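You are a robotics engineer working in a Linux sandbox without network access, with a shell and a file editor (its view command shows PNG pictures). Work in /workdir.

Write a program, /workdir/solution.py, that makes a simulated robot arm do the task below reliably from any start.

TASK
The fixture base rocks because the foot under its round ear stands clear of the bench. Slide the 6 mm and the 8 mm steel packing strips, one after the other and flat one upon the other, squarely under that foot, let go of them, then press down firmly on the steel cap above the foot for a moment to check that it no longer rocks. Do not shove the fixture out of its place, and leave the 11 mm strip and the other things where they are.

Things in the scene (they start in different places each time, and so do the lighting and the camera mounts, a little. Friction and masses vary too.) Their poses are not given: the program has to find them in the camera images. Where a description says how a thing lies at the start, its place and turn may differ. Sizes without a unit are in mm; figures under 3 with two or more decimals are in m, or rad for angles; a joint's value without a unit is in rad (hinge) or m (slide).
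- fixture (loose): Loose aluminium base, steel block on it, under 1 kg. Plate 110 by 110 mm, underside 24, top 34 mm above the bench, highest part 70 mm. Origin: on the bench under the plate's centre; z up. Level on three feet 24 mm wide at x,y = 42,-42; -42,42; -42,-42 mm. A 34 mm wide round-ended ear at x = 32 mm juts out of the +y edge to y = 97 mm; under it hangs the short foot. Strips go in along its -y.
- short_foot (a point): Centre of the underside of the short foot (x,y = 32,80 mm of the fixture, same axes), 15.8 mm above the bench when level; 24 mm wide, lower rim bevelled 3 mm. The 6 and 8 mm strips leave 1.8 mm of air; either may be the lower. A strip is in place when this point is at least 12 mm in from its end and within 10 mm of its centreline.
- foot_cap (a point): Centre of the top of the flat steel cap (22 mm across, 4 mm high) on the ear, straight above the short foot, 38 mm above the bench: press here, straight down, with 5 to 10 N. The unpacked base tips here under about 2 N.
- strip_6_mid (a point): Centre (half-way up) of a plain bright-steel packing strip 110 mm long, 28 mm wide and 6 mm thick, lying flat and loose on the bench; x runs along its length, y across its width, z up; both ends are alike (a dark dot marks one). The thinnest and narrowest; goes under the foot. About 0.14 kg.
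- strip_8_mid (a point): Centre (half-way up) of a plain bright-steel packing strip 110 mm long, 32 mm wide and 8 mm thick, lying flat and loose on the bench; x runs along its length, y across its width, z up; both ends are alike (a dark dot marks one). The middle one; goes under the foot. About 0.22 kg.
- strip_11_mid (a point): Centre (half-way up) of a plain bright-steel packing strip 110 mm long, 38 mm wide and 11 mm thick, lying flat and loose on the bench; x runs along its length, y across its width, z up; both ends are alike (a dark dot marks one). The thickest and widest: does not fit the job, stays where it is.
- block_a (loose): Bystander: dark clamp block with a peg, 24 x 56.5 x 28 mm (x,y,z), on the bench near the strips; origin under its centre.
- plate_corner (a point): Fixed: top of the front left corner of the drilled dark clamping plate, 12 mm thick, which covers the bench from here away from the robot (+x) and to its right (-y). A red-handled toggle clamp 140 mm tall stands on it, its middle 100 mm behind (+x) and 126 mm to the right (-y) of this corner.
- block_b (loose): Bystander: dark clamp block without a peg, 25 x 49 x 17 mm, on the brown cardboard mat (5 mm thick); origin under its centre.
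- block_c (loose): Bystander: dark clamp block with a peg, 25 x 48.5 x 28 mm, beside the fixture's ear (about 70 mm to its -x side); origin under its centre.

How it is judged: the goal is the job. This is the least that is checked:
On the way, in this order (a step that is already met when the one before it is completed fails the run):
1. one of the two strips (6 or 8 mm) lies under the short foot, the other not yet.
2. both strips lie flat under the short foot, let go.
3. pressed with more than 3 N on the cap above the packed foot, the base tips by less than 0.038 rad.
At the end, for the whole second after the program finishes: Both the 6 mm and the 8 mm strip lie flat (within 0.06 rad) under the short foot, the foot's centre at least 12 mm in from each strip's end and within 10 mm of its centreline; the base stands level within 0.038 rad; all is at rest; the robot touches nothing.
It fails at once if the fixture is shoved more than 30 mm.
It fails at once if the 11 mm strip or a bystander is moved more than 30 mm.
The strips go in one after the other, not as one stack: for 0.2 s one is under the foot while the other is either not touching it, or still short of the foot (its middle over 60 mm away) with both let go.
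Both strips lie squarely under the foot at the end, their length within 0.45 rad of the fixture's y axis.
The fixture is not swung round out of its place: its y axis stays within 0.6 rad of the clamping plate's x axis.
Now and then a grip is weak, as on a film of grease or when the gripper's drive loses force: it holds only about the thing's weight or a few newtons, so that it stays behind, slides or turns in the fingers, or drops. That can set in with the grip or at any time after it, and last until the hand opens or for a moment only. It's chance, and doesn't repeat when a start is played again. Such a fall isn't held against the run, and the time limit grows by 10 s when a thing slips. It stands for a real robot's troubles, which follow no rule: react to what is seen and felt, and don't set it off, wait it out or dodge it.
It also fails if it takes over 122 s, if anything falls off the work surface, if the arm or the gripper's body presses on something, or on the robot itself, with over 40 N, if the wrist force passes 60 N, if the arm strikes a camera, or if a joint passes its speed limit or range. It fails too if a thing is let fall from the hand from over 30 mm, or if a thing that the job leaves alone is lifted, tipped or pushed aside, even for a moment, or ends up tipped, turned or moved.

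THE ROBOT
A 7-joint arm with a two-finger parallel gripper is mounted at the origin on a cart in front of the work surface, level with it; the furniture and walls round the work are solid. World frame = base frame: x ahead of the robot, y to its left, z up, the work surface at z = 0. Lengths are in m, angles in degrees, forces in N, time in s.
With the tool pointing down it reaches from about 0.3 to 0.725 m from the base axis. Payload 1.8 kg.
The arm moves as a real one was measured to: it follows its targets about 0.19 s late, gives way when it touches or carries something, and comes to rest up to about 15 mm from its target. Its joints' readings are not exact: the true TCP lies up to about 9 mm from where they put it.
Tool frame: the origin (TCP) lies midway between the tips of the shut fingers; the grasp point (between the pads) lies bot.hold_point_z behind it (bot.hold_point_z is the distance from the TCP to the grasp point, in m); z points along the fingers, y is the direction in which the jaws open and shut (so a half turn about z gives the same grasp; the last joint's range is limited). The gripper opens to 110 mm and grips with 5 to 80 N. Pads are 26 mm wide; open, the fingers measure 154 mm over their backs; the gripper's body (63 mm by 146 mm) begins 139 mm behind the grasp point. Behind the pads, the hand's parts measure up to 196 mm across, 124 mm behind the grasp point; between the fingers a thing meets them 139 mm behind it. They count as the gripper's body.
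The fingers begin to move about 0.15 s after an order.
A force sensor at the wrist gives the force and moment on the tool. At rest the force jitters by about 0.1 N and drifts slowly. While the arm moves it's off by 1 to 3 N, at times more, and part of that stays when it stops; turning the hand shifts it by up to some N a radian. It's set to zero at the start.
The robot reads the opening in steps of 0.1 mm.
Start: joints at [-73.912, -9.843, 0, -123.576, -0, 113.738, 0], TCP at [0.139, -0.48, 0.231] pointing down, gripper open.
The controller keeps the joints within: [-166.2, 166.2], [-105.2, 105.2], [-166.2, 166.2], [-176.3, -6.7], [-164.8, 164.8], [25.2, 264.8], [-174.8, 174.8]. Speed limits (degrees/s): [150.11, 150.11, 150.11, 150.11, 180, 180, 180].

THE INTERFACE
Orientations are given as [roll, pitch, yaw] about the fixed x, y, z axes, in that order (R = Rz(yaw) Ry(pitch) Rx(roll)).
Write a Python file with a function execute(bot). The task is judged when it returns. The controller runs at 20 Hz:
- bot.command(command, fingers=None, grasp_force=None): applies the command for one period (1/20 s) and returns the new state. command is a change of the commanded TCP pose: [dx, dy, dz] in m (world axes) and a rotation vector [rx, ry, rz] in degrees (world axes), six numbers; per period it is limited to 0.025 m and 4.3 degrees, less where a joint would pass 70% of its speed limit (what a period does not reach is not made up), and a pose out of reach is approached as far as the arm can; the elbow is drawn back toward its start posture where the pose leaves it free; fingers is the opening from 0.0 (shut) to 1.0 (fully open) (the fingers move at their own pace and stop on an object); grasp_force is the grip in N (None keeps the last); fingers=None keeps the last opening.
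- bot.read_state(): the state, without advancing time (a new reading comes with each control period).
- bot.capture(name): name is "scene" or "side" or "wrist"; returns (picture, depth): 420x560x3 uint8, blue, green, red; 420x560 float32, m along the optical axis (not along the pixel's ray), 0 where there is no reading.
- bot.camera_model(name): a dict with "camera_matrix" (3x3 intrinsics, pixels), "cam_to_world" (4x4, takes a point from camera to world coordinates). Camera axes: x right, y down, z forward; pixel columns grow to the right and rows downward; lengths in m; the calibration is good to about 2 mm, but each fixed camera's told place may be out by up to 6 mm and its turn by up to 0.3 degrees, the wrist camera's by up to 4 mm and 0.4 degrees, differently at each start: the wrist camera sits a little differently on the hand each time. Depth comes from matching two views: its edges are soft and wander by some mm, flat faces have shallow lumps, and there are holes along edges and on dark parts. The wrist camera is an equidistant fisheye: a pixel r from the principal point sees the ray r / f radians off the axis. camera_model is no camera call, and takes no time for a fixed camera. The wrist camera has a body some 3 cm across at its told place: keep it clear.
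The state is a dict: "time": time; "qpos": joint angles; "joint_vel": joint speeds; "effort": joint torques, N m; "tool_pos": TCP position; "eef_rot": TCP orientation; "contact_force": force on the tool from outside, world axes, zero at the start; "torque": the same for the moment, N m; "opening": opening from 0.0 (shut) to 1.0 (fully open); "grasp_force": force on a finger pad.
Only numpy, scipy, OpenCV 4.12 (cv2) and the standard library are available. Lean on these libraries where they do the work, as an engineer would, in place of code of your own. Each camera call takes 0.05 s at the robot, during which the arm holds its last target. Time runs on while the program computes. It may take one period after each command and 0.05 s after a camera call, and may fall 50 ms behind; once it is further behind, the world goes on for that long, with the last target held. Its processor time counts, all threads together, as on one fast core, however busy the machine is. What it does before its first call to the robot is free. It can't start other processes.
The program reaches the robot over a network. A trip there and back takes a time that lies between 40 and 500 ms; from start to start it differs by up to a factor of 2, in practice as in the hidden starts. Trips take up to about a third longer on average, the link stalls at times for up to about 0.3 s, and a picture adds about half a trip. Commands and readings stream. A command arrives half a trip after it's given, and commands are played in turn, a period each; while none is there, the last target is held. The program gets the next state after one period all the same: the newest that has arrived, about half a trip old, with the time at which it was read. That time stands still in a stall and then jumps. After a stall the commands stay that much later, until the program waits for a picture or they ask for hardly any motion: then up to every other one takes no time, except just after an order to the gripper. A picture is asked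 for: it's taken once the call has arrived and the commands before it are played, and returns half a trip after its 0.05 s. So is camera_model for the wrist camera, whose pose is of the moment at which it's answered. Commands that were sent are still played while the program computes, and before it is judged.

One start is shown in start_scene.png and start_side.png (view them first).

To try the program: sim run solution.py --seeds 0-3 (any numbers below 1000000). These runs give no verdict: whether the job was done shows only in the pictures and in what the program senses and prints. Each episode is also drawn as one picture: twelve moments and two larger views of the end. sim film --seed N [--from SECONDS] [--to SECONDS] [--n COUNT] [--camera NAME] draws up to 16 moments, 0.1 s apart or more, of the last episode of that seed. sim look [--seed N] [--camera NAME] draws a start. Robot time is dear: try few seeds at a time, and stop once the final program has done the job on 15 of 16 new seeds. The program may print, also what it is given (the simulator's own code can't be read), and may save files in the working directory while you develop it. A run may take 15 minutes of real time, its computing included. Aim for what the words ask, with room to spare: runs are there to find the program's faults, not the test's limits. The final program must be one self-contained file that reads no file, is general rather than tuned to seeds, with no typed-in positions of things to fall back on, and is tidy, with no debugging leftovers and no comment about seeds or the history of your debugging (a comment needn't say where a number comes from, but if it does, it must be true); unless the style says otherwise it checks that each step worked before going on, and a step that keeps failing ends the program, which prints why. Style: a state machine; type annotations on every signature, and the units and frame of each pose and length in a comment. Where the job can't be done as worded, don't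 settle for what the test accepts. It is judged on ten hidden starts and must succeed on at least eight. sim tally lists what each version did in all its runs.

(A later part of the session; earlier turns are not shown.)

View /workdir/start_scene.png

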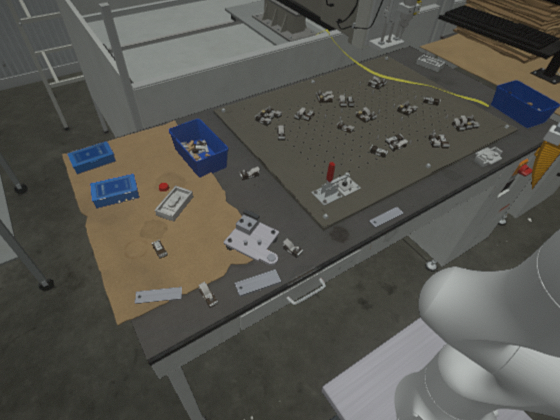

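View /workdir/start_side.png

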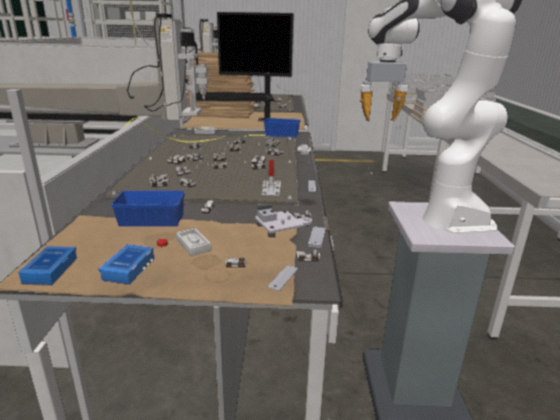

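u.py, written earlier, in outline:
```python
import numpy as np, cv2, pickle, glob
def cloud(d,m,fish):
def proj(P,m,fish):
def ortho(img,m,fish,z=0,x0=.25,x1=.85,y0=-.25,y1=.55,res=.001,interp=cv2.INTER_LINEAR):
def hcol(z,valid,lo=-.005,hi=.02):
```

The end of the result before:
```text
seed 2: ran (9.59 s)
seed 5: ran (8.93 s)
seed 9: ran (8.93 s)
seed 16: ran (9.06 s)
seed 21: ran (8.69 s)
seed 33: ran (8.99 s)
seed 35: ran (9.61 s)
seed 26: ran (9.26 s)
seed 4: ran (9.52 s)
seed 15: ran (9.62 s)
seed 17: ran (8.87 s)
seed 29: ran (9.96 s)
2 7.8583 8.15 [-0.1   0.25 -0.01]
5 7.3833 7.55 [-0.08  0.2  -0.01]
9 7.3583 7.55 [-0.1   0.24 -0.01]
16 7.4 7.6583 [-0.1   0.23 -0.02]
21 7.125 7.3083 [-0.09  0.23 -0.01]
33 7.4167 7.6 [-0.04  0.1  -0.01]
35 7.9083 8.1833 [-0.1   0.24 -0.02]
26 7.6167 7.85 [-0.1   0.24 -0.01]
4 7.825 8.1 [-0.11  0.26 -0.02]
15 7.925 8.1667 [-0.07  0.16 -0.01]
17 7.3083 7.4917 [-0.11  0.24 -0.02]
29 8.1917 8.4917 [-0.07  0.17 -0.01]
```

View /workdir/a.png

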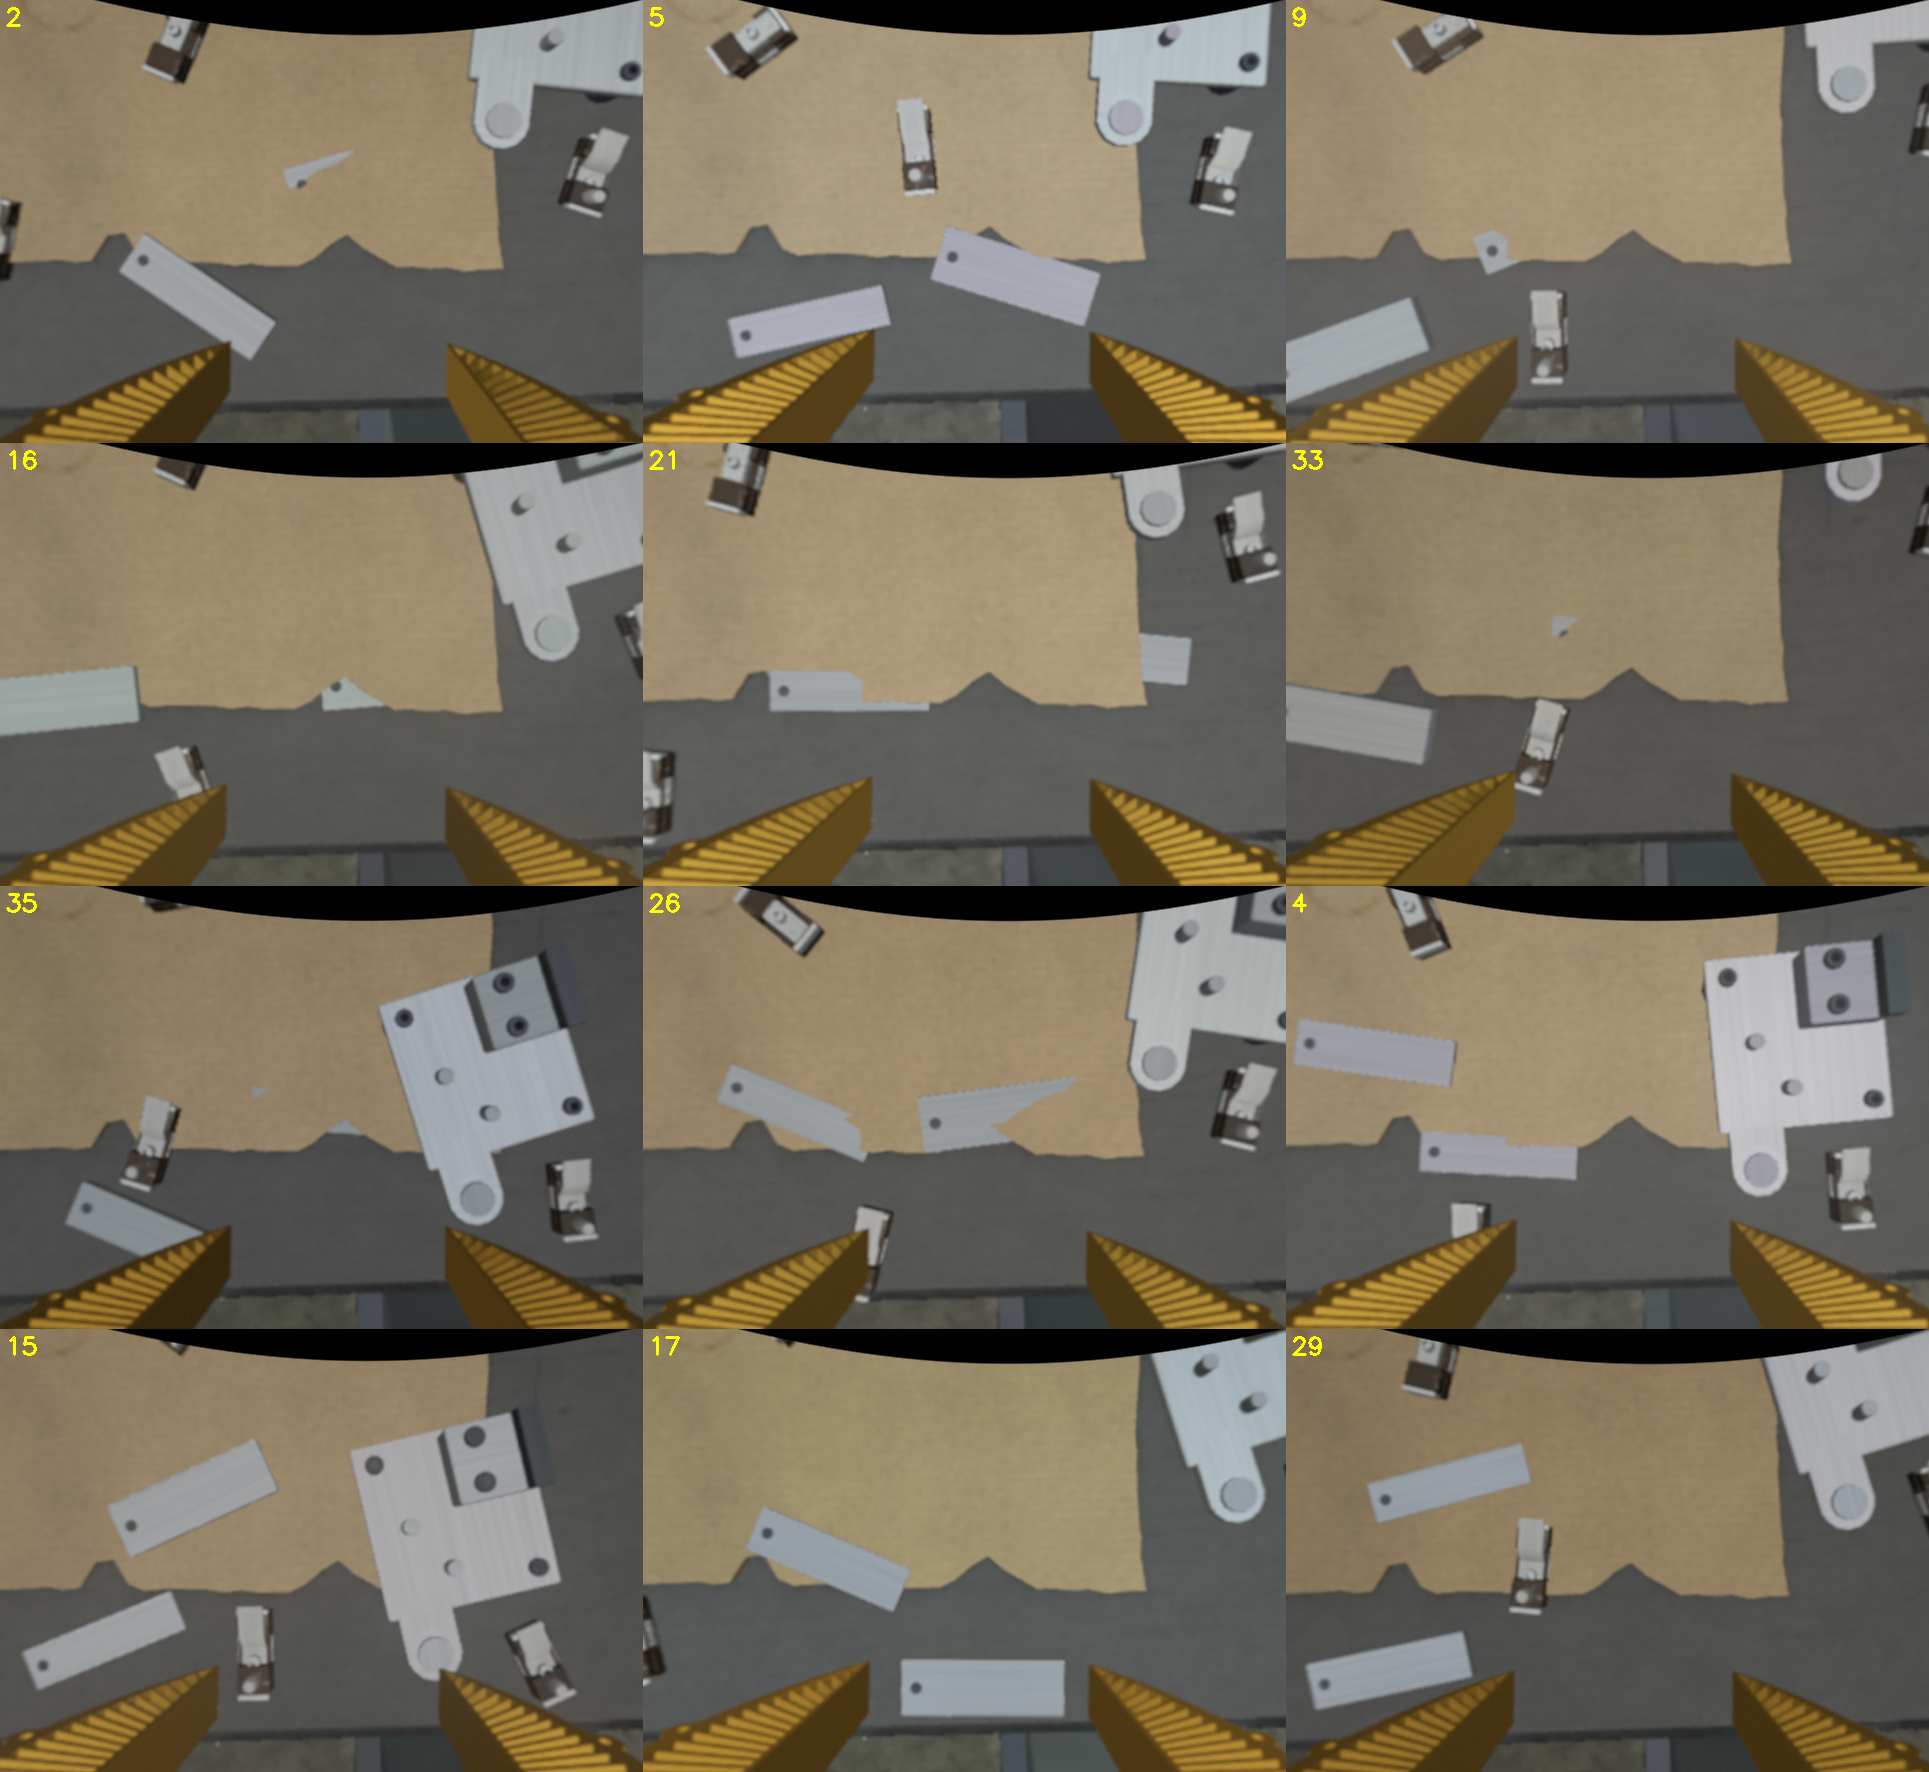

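```bash
cd /workdir; cp pics/look_5.png l5.png; sim look --seed 5; python3 - <<'E'
from u import *
from scipy.spatial.transform import Rotation as R
np.set_printoptions(precision=2,suppress=True,linewidth=200)
S=[2,5,9,16,21,33,35,26,4,15,17,29]
ims=[]
for s in S:
    sc,caps=pickle.load(open(f'd/seed{s}.pkl','rb'))
    for k in range(3):
        p,d,m,s0,s1=caps[k];P=cloud(d,m,True);f=p.astype(float);ch=(f[...,2]-f[...,0])/(f[...,2]+f[...,0]+1)
        ok=(d>0)&(abs(P[...,2])<.02)&(np.linalg.norm(P[...,:2]-m['cam_to_world'][:2,3],axis=-1)<.3)
        b=ok&(abs(ch)<.07)&(f[...,0]<115)
        A=np.c_[P[b][:,:2],np.ones(b.sum())];z=P[b][:,2];w=z<np.percentile(z,60)
        for it in range(8):
            c=np.linalg.lstsq(A[w],z[w],rcond=None)[0];r=z-A@c;w=abs(r)<.002
        H=P[...,2]-P[...,:2]@c[:2]-c[2]
        st=ok&(abs(ch)<.1)&(f[...,0]>125)&(H>.003)&(H<.014)
        n,l,stt,_=cv2.connectedComponentsWithStats(cv2.erode(st.astype(np.uint8),np.ones((3,3))))
        print(s,k,np.degrees(c[:2]),'sd %.2f'%(r[w].std()*1e3),'bench',np.median(f[b],0),'mat',np.median(f[ok&(ch>.15)],0),[(int(stt[i,4]),round(np.median(H[l==i])*1e3,1),int(np.median(f[l==i][:,0]))) for i in range(1,n) if stt[i,4]>250 or (k==2 and stt[i,4]>15)])
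    V=(d>0).astype(np.float32);Hs=cv2.GaussianBlur((H*V*(abs(H)<.03)).astype(np.float32),(0,0),2.5)/(cv2.GaussianBlur(V*(abs(H)<.03),(0,0),2.5)+1e-6)
    im=ortho(hcol(Hs,d>-1,.003,.011),m,True,z=.008,x0=.37,x1=.68,y0=-.03,y1=.42,res=.001);ims.append(im)
cv2.imwrite('a.png',np.vstack([np.hstack(ims[i:i+4]) for i in range(0,12,4)]))
cv2.imwrite('b.png',np.hstack([cv2.imread('l5.png'),cv2.imread('pics/look_5.png'),pickle.load(open('d/seed5.pkl','rb'))[0][0]]))
# finger geometry
sc,caps=pickle.load(open(f'd/seed2.pkl','rb'));p,d,m,s0,s1=caps[0];P=cloud(d,m,True)
Q=(P-s1['tool_pos'])@R.from_euler('xyz',s1['eef_rot'],degrees=True).as_matrix()*1e3
f=p.astype(float);o=cv2.erode(((f[...,2]>2*f[...,0])&(d>0)&(d<.26)).astype(np.uint8),np.ones((2,2)))>0
for z in range(5,-110,-10):
    for sg in (1,-1):
        q=Q[o&(Q[...,2]<z)&(Q[...,2]>z-10)&(Q[...,1]*sg>0)]
        if len(q)>5: print(z,sg,np.percentile(q[:,0],[2,98]),np.percentile(q[:,1],[2,98]),end=' | ')
    print()
E
```

View /workdir/a.png

View /workdir/b.png

```text
picture: /workdir/pics/look_37.png
2 0 [ 0.37 -0.63] sd 0.81 bench [96. 99. 98.] mat [121. 154. 173.] [(2129, np.float64(11.3), 186)]
2 1 [ 0.79 -0.47] sd 0.80 bench [92. 94. 93.] mat [113. 144. 163.] [(2058, np.float64(8.2), 176)]
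2 2 [ 0.73 -0.43] sd 0.73 bench [83. 85. 85.] mat [104. 134. 152.] [(333, np.float64(6.1), 164), (69, np.float64(11.0), 161), (2760, np.float64(8.3), 164), (43, np.float64(10.7), 163)]
5 0 [ 0.41 -0.49] sd 0.81 bench [110. 110. 108.] mat [118.  146.  162.5] [(279, np.float64(12.9), 128), (1327, np.float64(11.2), 196), (1839, np.float64(8.3), 201)]
5 1 [ 0.78 -0.31] sd 0.80 bench [105. 105. 103.] mat [129. 159. 175.] [(2685, np.float64(11.2), 191), (1657, np.float64(6.2), 197)]
5 2 [ 0.77 -0.27] sd 0.74 bench [96. 96. 94.] mat [123. 152. 168.] [(135, np.float64(10.4), 183), (101, np.float64(11.1), 180), (4301, np.float64(11.2), 180), (2150, np.float64(6.3), 185)]
9 0 [ 0.63 -0.54] sd 0.81 bench [101. 103. 103.] mat [130. 160. 179.] [(1358, np.float64(8.2), 186)]
9 1 [ 0.98 -0.36] sd 0.80 bench [ 97. 100. 100.] mat [124. 154. 173.] [(257, np.float64(6.1), 177), (1928, np.float64(11.2), 182)]
9 2 [ 0.99 -0.31] sd 0.74 bench [90. 93. 93.] mat [117. 146. 165.] [(361, np.float64(6.2), 168), (2379, np.float64(11.2), 173), (129, np.float64(10.5), 173)]
16 0 [ 0.29 -0.59] sd 0.81 bench [94. 97. 97.] mat [122. 154. 173.] [(1490, np.float64(6.3), 181)]
16 1 [ 0.67 -0.41] sd 0.80 bench [91. 94. 94.] mat [117. 148. 166.] [(1993, np.float64(11.1), 174), (294, np.float64(8.2), 175)]
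16 2 [ 0.62 -0.37] sd 0.73 bench [82. 86. 86.] mat [108. 138. 156.] [(2663, np.float64(11.3), 162), (458, np.float64(8.1), 164), (32, np.float64(10.4), 159)]
21 0 [ 0.45 -0.7 ] sd 0.81 bench [100. 103. 102.] mat [131. 163. 182.] [(586, np.float64(8.2), 181)]
21 1 [ 0.8  -0.51] sd 0.80 bench [ 98. 101. 100.] mat [126. 158. 176.] [(501, np.float64(8.2), 176), (1135, np.float64(6.2), 177)]
21 2 [ 0.76 -0.47] sd 0.73 bench [90. 93. 92.] mat [118. 149. 167.] [(830, np.float64(8.2), 167), (1531, np.float64(6.2), 167), (63, np.float64(10.2), 174)]
33 0 [ 0.51 -0.35] sd 0.81 bench [88. 92. 94.] mat [114. 144. 160.] [(1590, np.float64(8.2), 165)]
33 1 [ 0.84 -0.16] sd 0.80 bench [84. 89. 90.] mat [110. 140. 156.] [(2005, np.float64(11.2), 156)]
33 2 [ 0.85 -0.12] sd 0.73 bench [78. 82. 84.] mat [103. 132. 148.] [(129, np.float64(5.9), 149), (2460, np.float64(11.2), 147), (125, np.float64(10.4), 161)]
35 0 [ 0.35 -0.25] sd 0.81 bench [90. 91. 90.] mat [112. 142. 160.] [(1961, np.float64(11.2), 168)]
35 1 [ 0.7  -0.09] sd 0.81 bench [83. 84. 84.] mat [107. 136. 153.] [(1806, np.float64(8.2), 158)]
35 2 [ 0.69 -0.04] sd 0.74 bench [74. 75. 74.] mat [ 97. 124. 141.] [(17, np.float64(6.1), 145), (62, np.float64(6.3), 146), (92, np.float64(10.4), 154), (1305, np.float64(8.3), 144), (71, np.float64(10.7), 152)]
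26 0 [ 0.25 -0.27] sd 0.81 bench [94. 98. 98.] mat [121. 153. 173.] [(517, np.float64(11.2), 170), (1493, np.float64(8.3), 178)]
26 1 [ 0.65 -0.11] sd 0.79 bench [90. 93. 94.] mat [116. 147. 167.] [(1579, np.float64(6.3), 170), (1742, np.float64(11.2), 168)]
26 2 [ 0.62 -0.07] sd 0.73 bench [81. 84. 85.] mat [106. 137. 156.] [(2945, np.float64(11.2), 157), (2151, np.float64(6.3), 158), (87, np.float64(10.8), 160)]
4 0 [ 0.29 -0.39] sd 0.82 bench [101. 104. 103.] mat [128. 160. 179.] [(2099, np.float64(11.2), 187)]
4 1 [ 0.64 -0.21] sd 0.80 bench [ 98. 101. 100.] mat [125. 156. 175.] [(1861, np.float64(8.2), 180), (1596, np.float64(6.2), 182)]
4 2 [ 0.61 -0.18] sd 0.73 bench [87. 89. 89.] mat [113. 143. 161.] [(2414, np.float64(8.2), 165), (2249, np.float64(6.3), 168), (117, np.float64(10.7), 166)]
15 0 [ 0.04 -0.31] sd 0.81 bench [93. 95. 96.] mat [119. 149. 168.] [(1762, np.float64(8.3), 188)]
15 1 [ 0.37 -0.15] sd 0.80 bench [88. 90. 91.] mat [112. 141. 160.] [(1558, np.float64(6.2), 177)]
15 2 [ 0.37 -0.08] sd 0.74 bench [77. 80. 80.] mat [101. 128. 147.] [(17, np.float64(10.7), 161), (25, np.float64(10.7), 160), (25, np.float64(10.9), 161), (1906, np.float64(6.3), 162), (77, np.float64(10.6), 156), (33, np.float64(10.6), 155)]
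17 0 [ 0.4  -0.63] sd 0.81 bench [ 99. 100.  96.] mat [121. 158. 173.] [(874, np.float64(11.2), 183), (1520, np.float64(6.3), 185)]
17 1 [ 0.78 -0.47] sd 0.80 bench [96. 97. 94.] mat [117. 152. 167.] [(2125, np.float64(8.1), 178)]
17 2 [ 0.75 -0.41] sd 0.74 bench [87. 88. 85.] mat [107. 141. 156.] [(3051, np.float64(8.2), 166), (57, np.float64(10.3), 168), (1188, np.float64(11.1), 170), (89, np.float64(11.0), 168), (46, np.float64(10.8), 168), (21, np.float64(10.8), 170), (159, np.float64(11.2), 169), (34, np.float64(11.1), 166)]
29 0 [ 0.46 -0.35] sd 0.81 bench [87. 89. 88.] mat [106. 138. 157.] []
29 1 [ 0.89 -0.19] sd 0.80 bench [84. 87. 86.] mat [103. 133. 152.] [(1728, np.float64(6.0), 177), (1816, np.float64(8.2), 179)]
29 2 [ 0.8  -0.14] sd 0.73 bench [76. 79. 78.] mat [ 94. 123. 141.] [(2411, np.float64(6.2), 165), (78, np.float64(10.2), 159), (2167, np.float64(8.2), 165)]
5 -1 [-31.42   8.25] [-66.76 -55.07] | 
-5 1 [-13.9    9.41] [54.95 62.83] | -5 -1 [-16.94  10.17] [-60.   -53.98] | 
-15 1 [-12.56   9.44] [55.01 66.48] | -15 -1 [-15.04  10.09] [-65.01 -54.13] | 
-25 1 [-13.5    9.49] [54.74 70.16] | -25 -1 [-13.67   9.65] [-69.56 -54.33] | 
-35 1 [-12.28   9.83] [54.76 75.07] | -35 -1 [-16.7    9.62] [-72.41 -54.51] | 
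-45 1 [-13.83   9.72] [54.51 77.99] | -45 -1 [-14.15  10.03] [-77.16 -54.84] | 
-55 1 [-12.92   9.89] [54.6  81.47] | -55 -1 [-16.14  10.25] [-80.24 -54.57] | 
-65 1 [-13.18   9.81] [54.65 84.39] | -65 -1 [-13.42  10.12] [-82.25 -54.2 ] | 
-75 1 [-12.88  10.11] [54.76 90.53] | -75 -1 [-14.25  10.16] [-88.11 -54.24] | 
-85 1 [-12.35   9.88] [54.64 89.77] | -85 -1 [-14.65  10.25] [-89.67 -54.18] | 
-95 1 [-13.02  10.06] [54.78 90.66] | -95 -1 [-14.35  10.12] [-89.05 -54.34] | 
-105 1 [-12.76  10.09] [54.6  91.47] | -105 -1 [-13.67  10.27] [-90.95 -54.52] |
```

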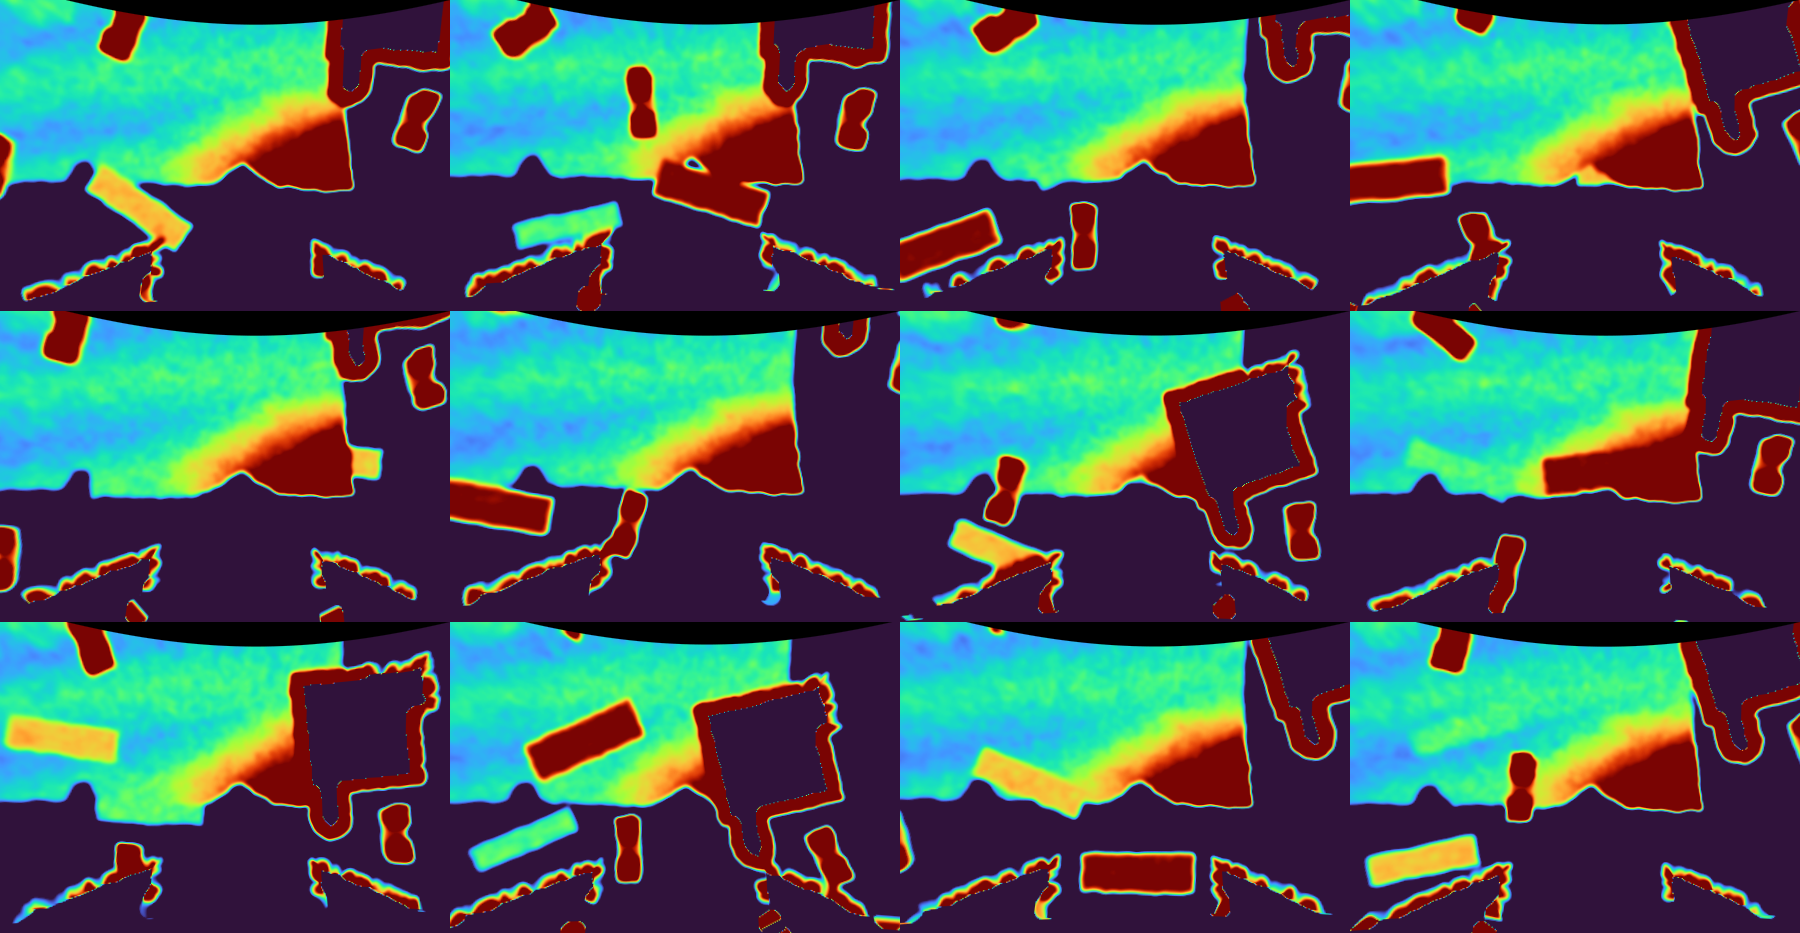

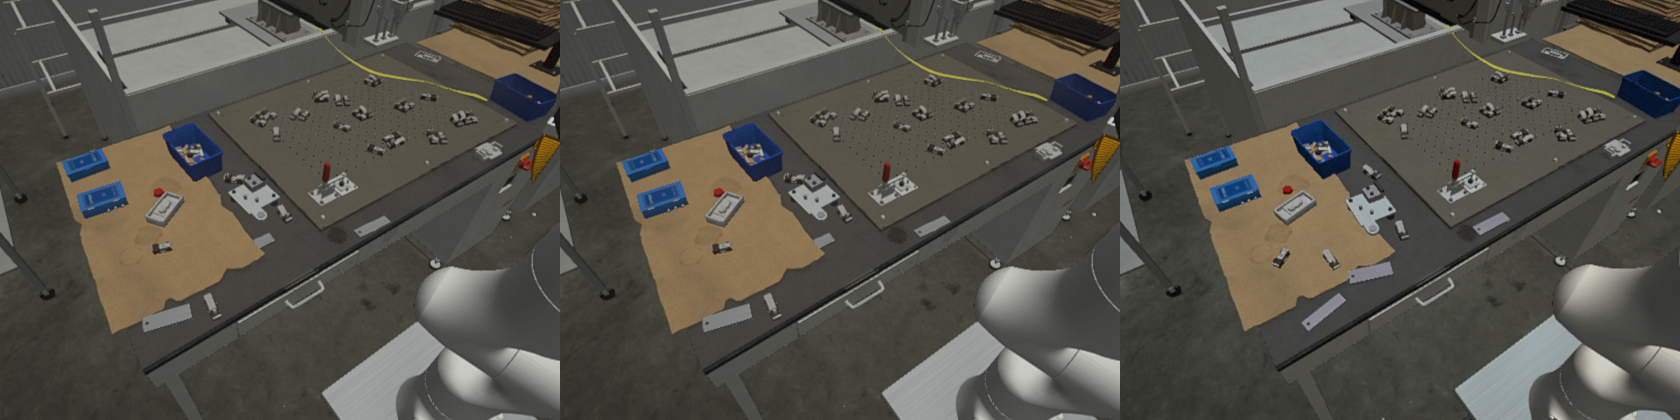

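```bash
cd /workdir; for s in $(seq 100 159); do f=$(sim look --seed $s | grep -o '/workdir.*png'); mv $f pics/L$s.png; done; python3 - <<'E'
import cv2,numpy as np
for k in range(2):
    ims=[]
    for s in range(100+30*k,130+30*k):
        im=cv2.imread(f'pics/L{s}.png')[170:345,105:335];im=cv2.resize(im,None,fx=1.65,fy=1.65,interpolation=cv2.INTER_CUBIC)
        cv2.putText(im,str(s),(5,25),0,.8,(0,255,255),2);ims.append(im)
    cv2.imwrite(f'm{k}.png',np.vstack([np.hstack(ims[i:i+5]) for i in range(0,30,5)]))
E
```

View /workdir/m0.png

View /workdir/m1.png

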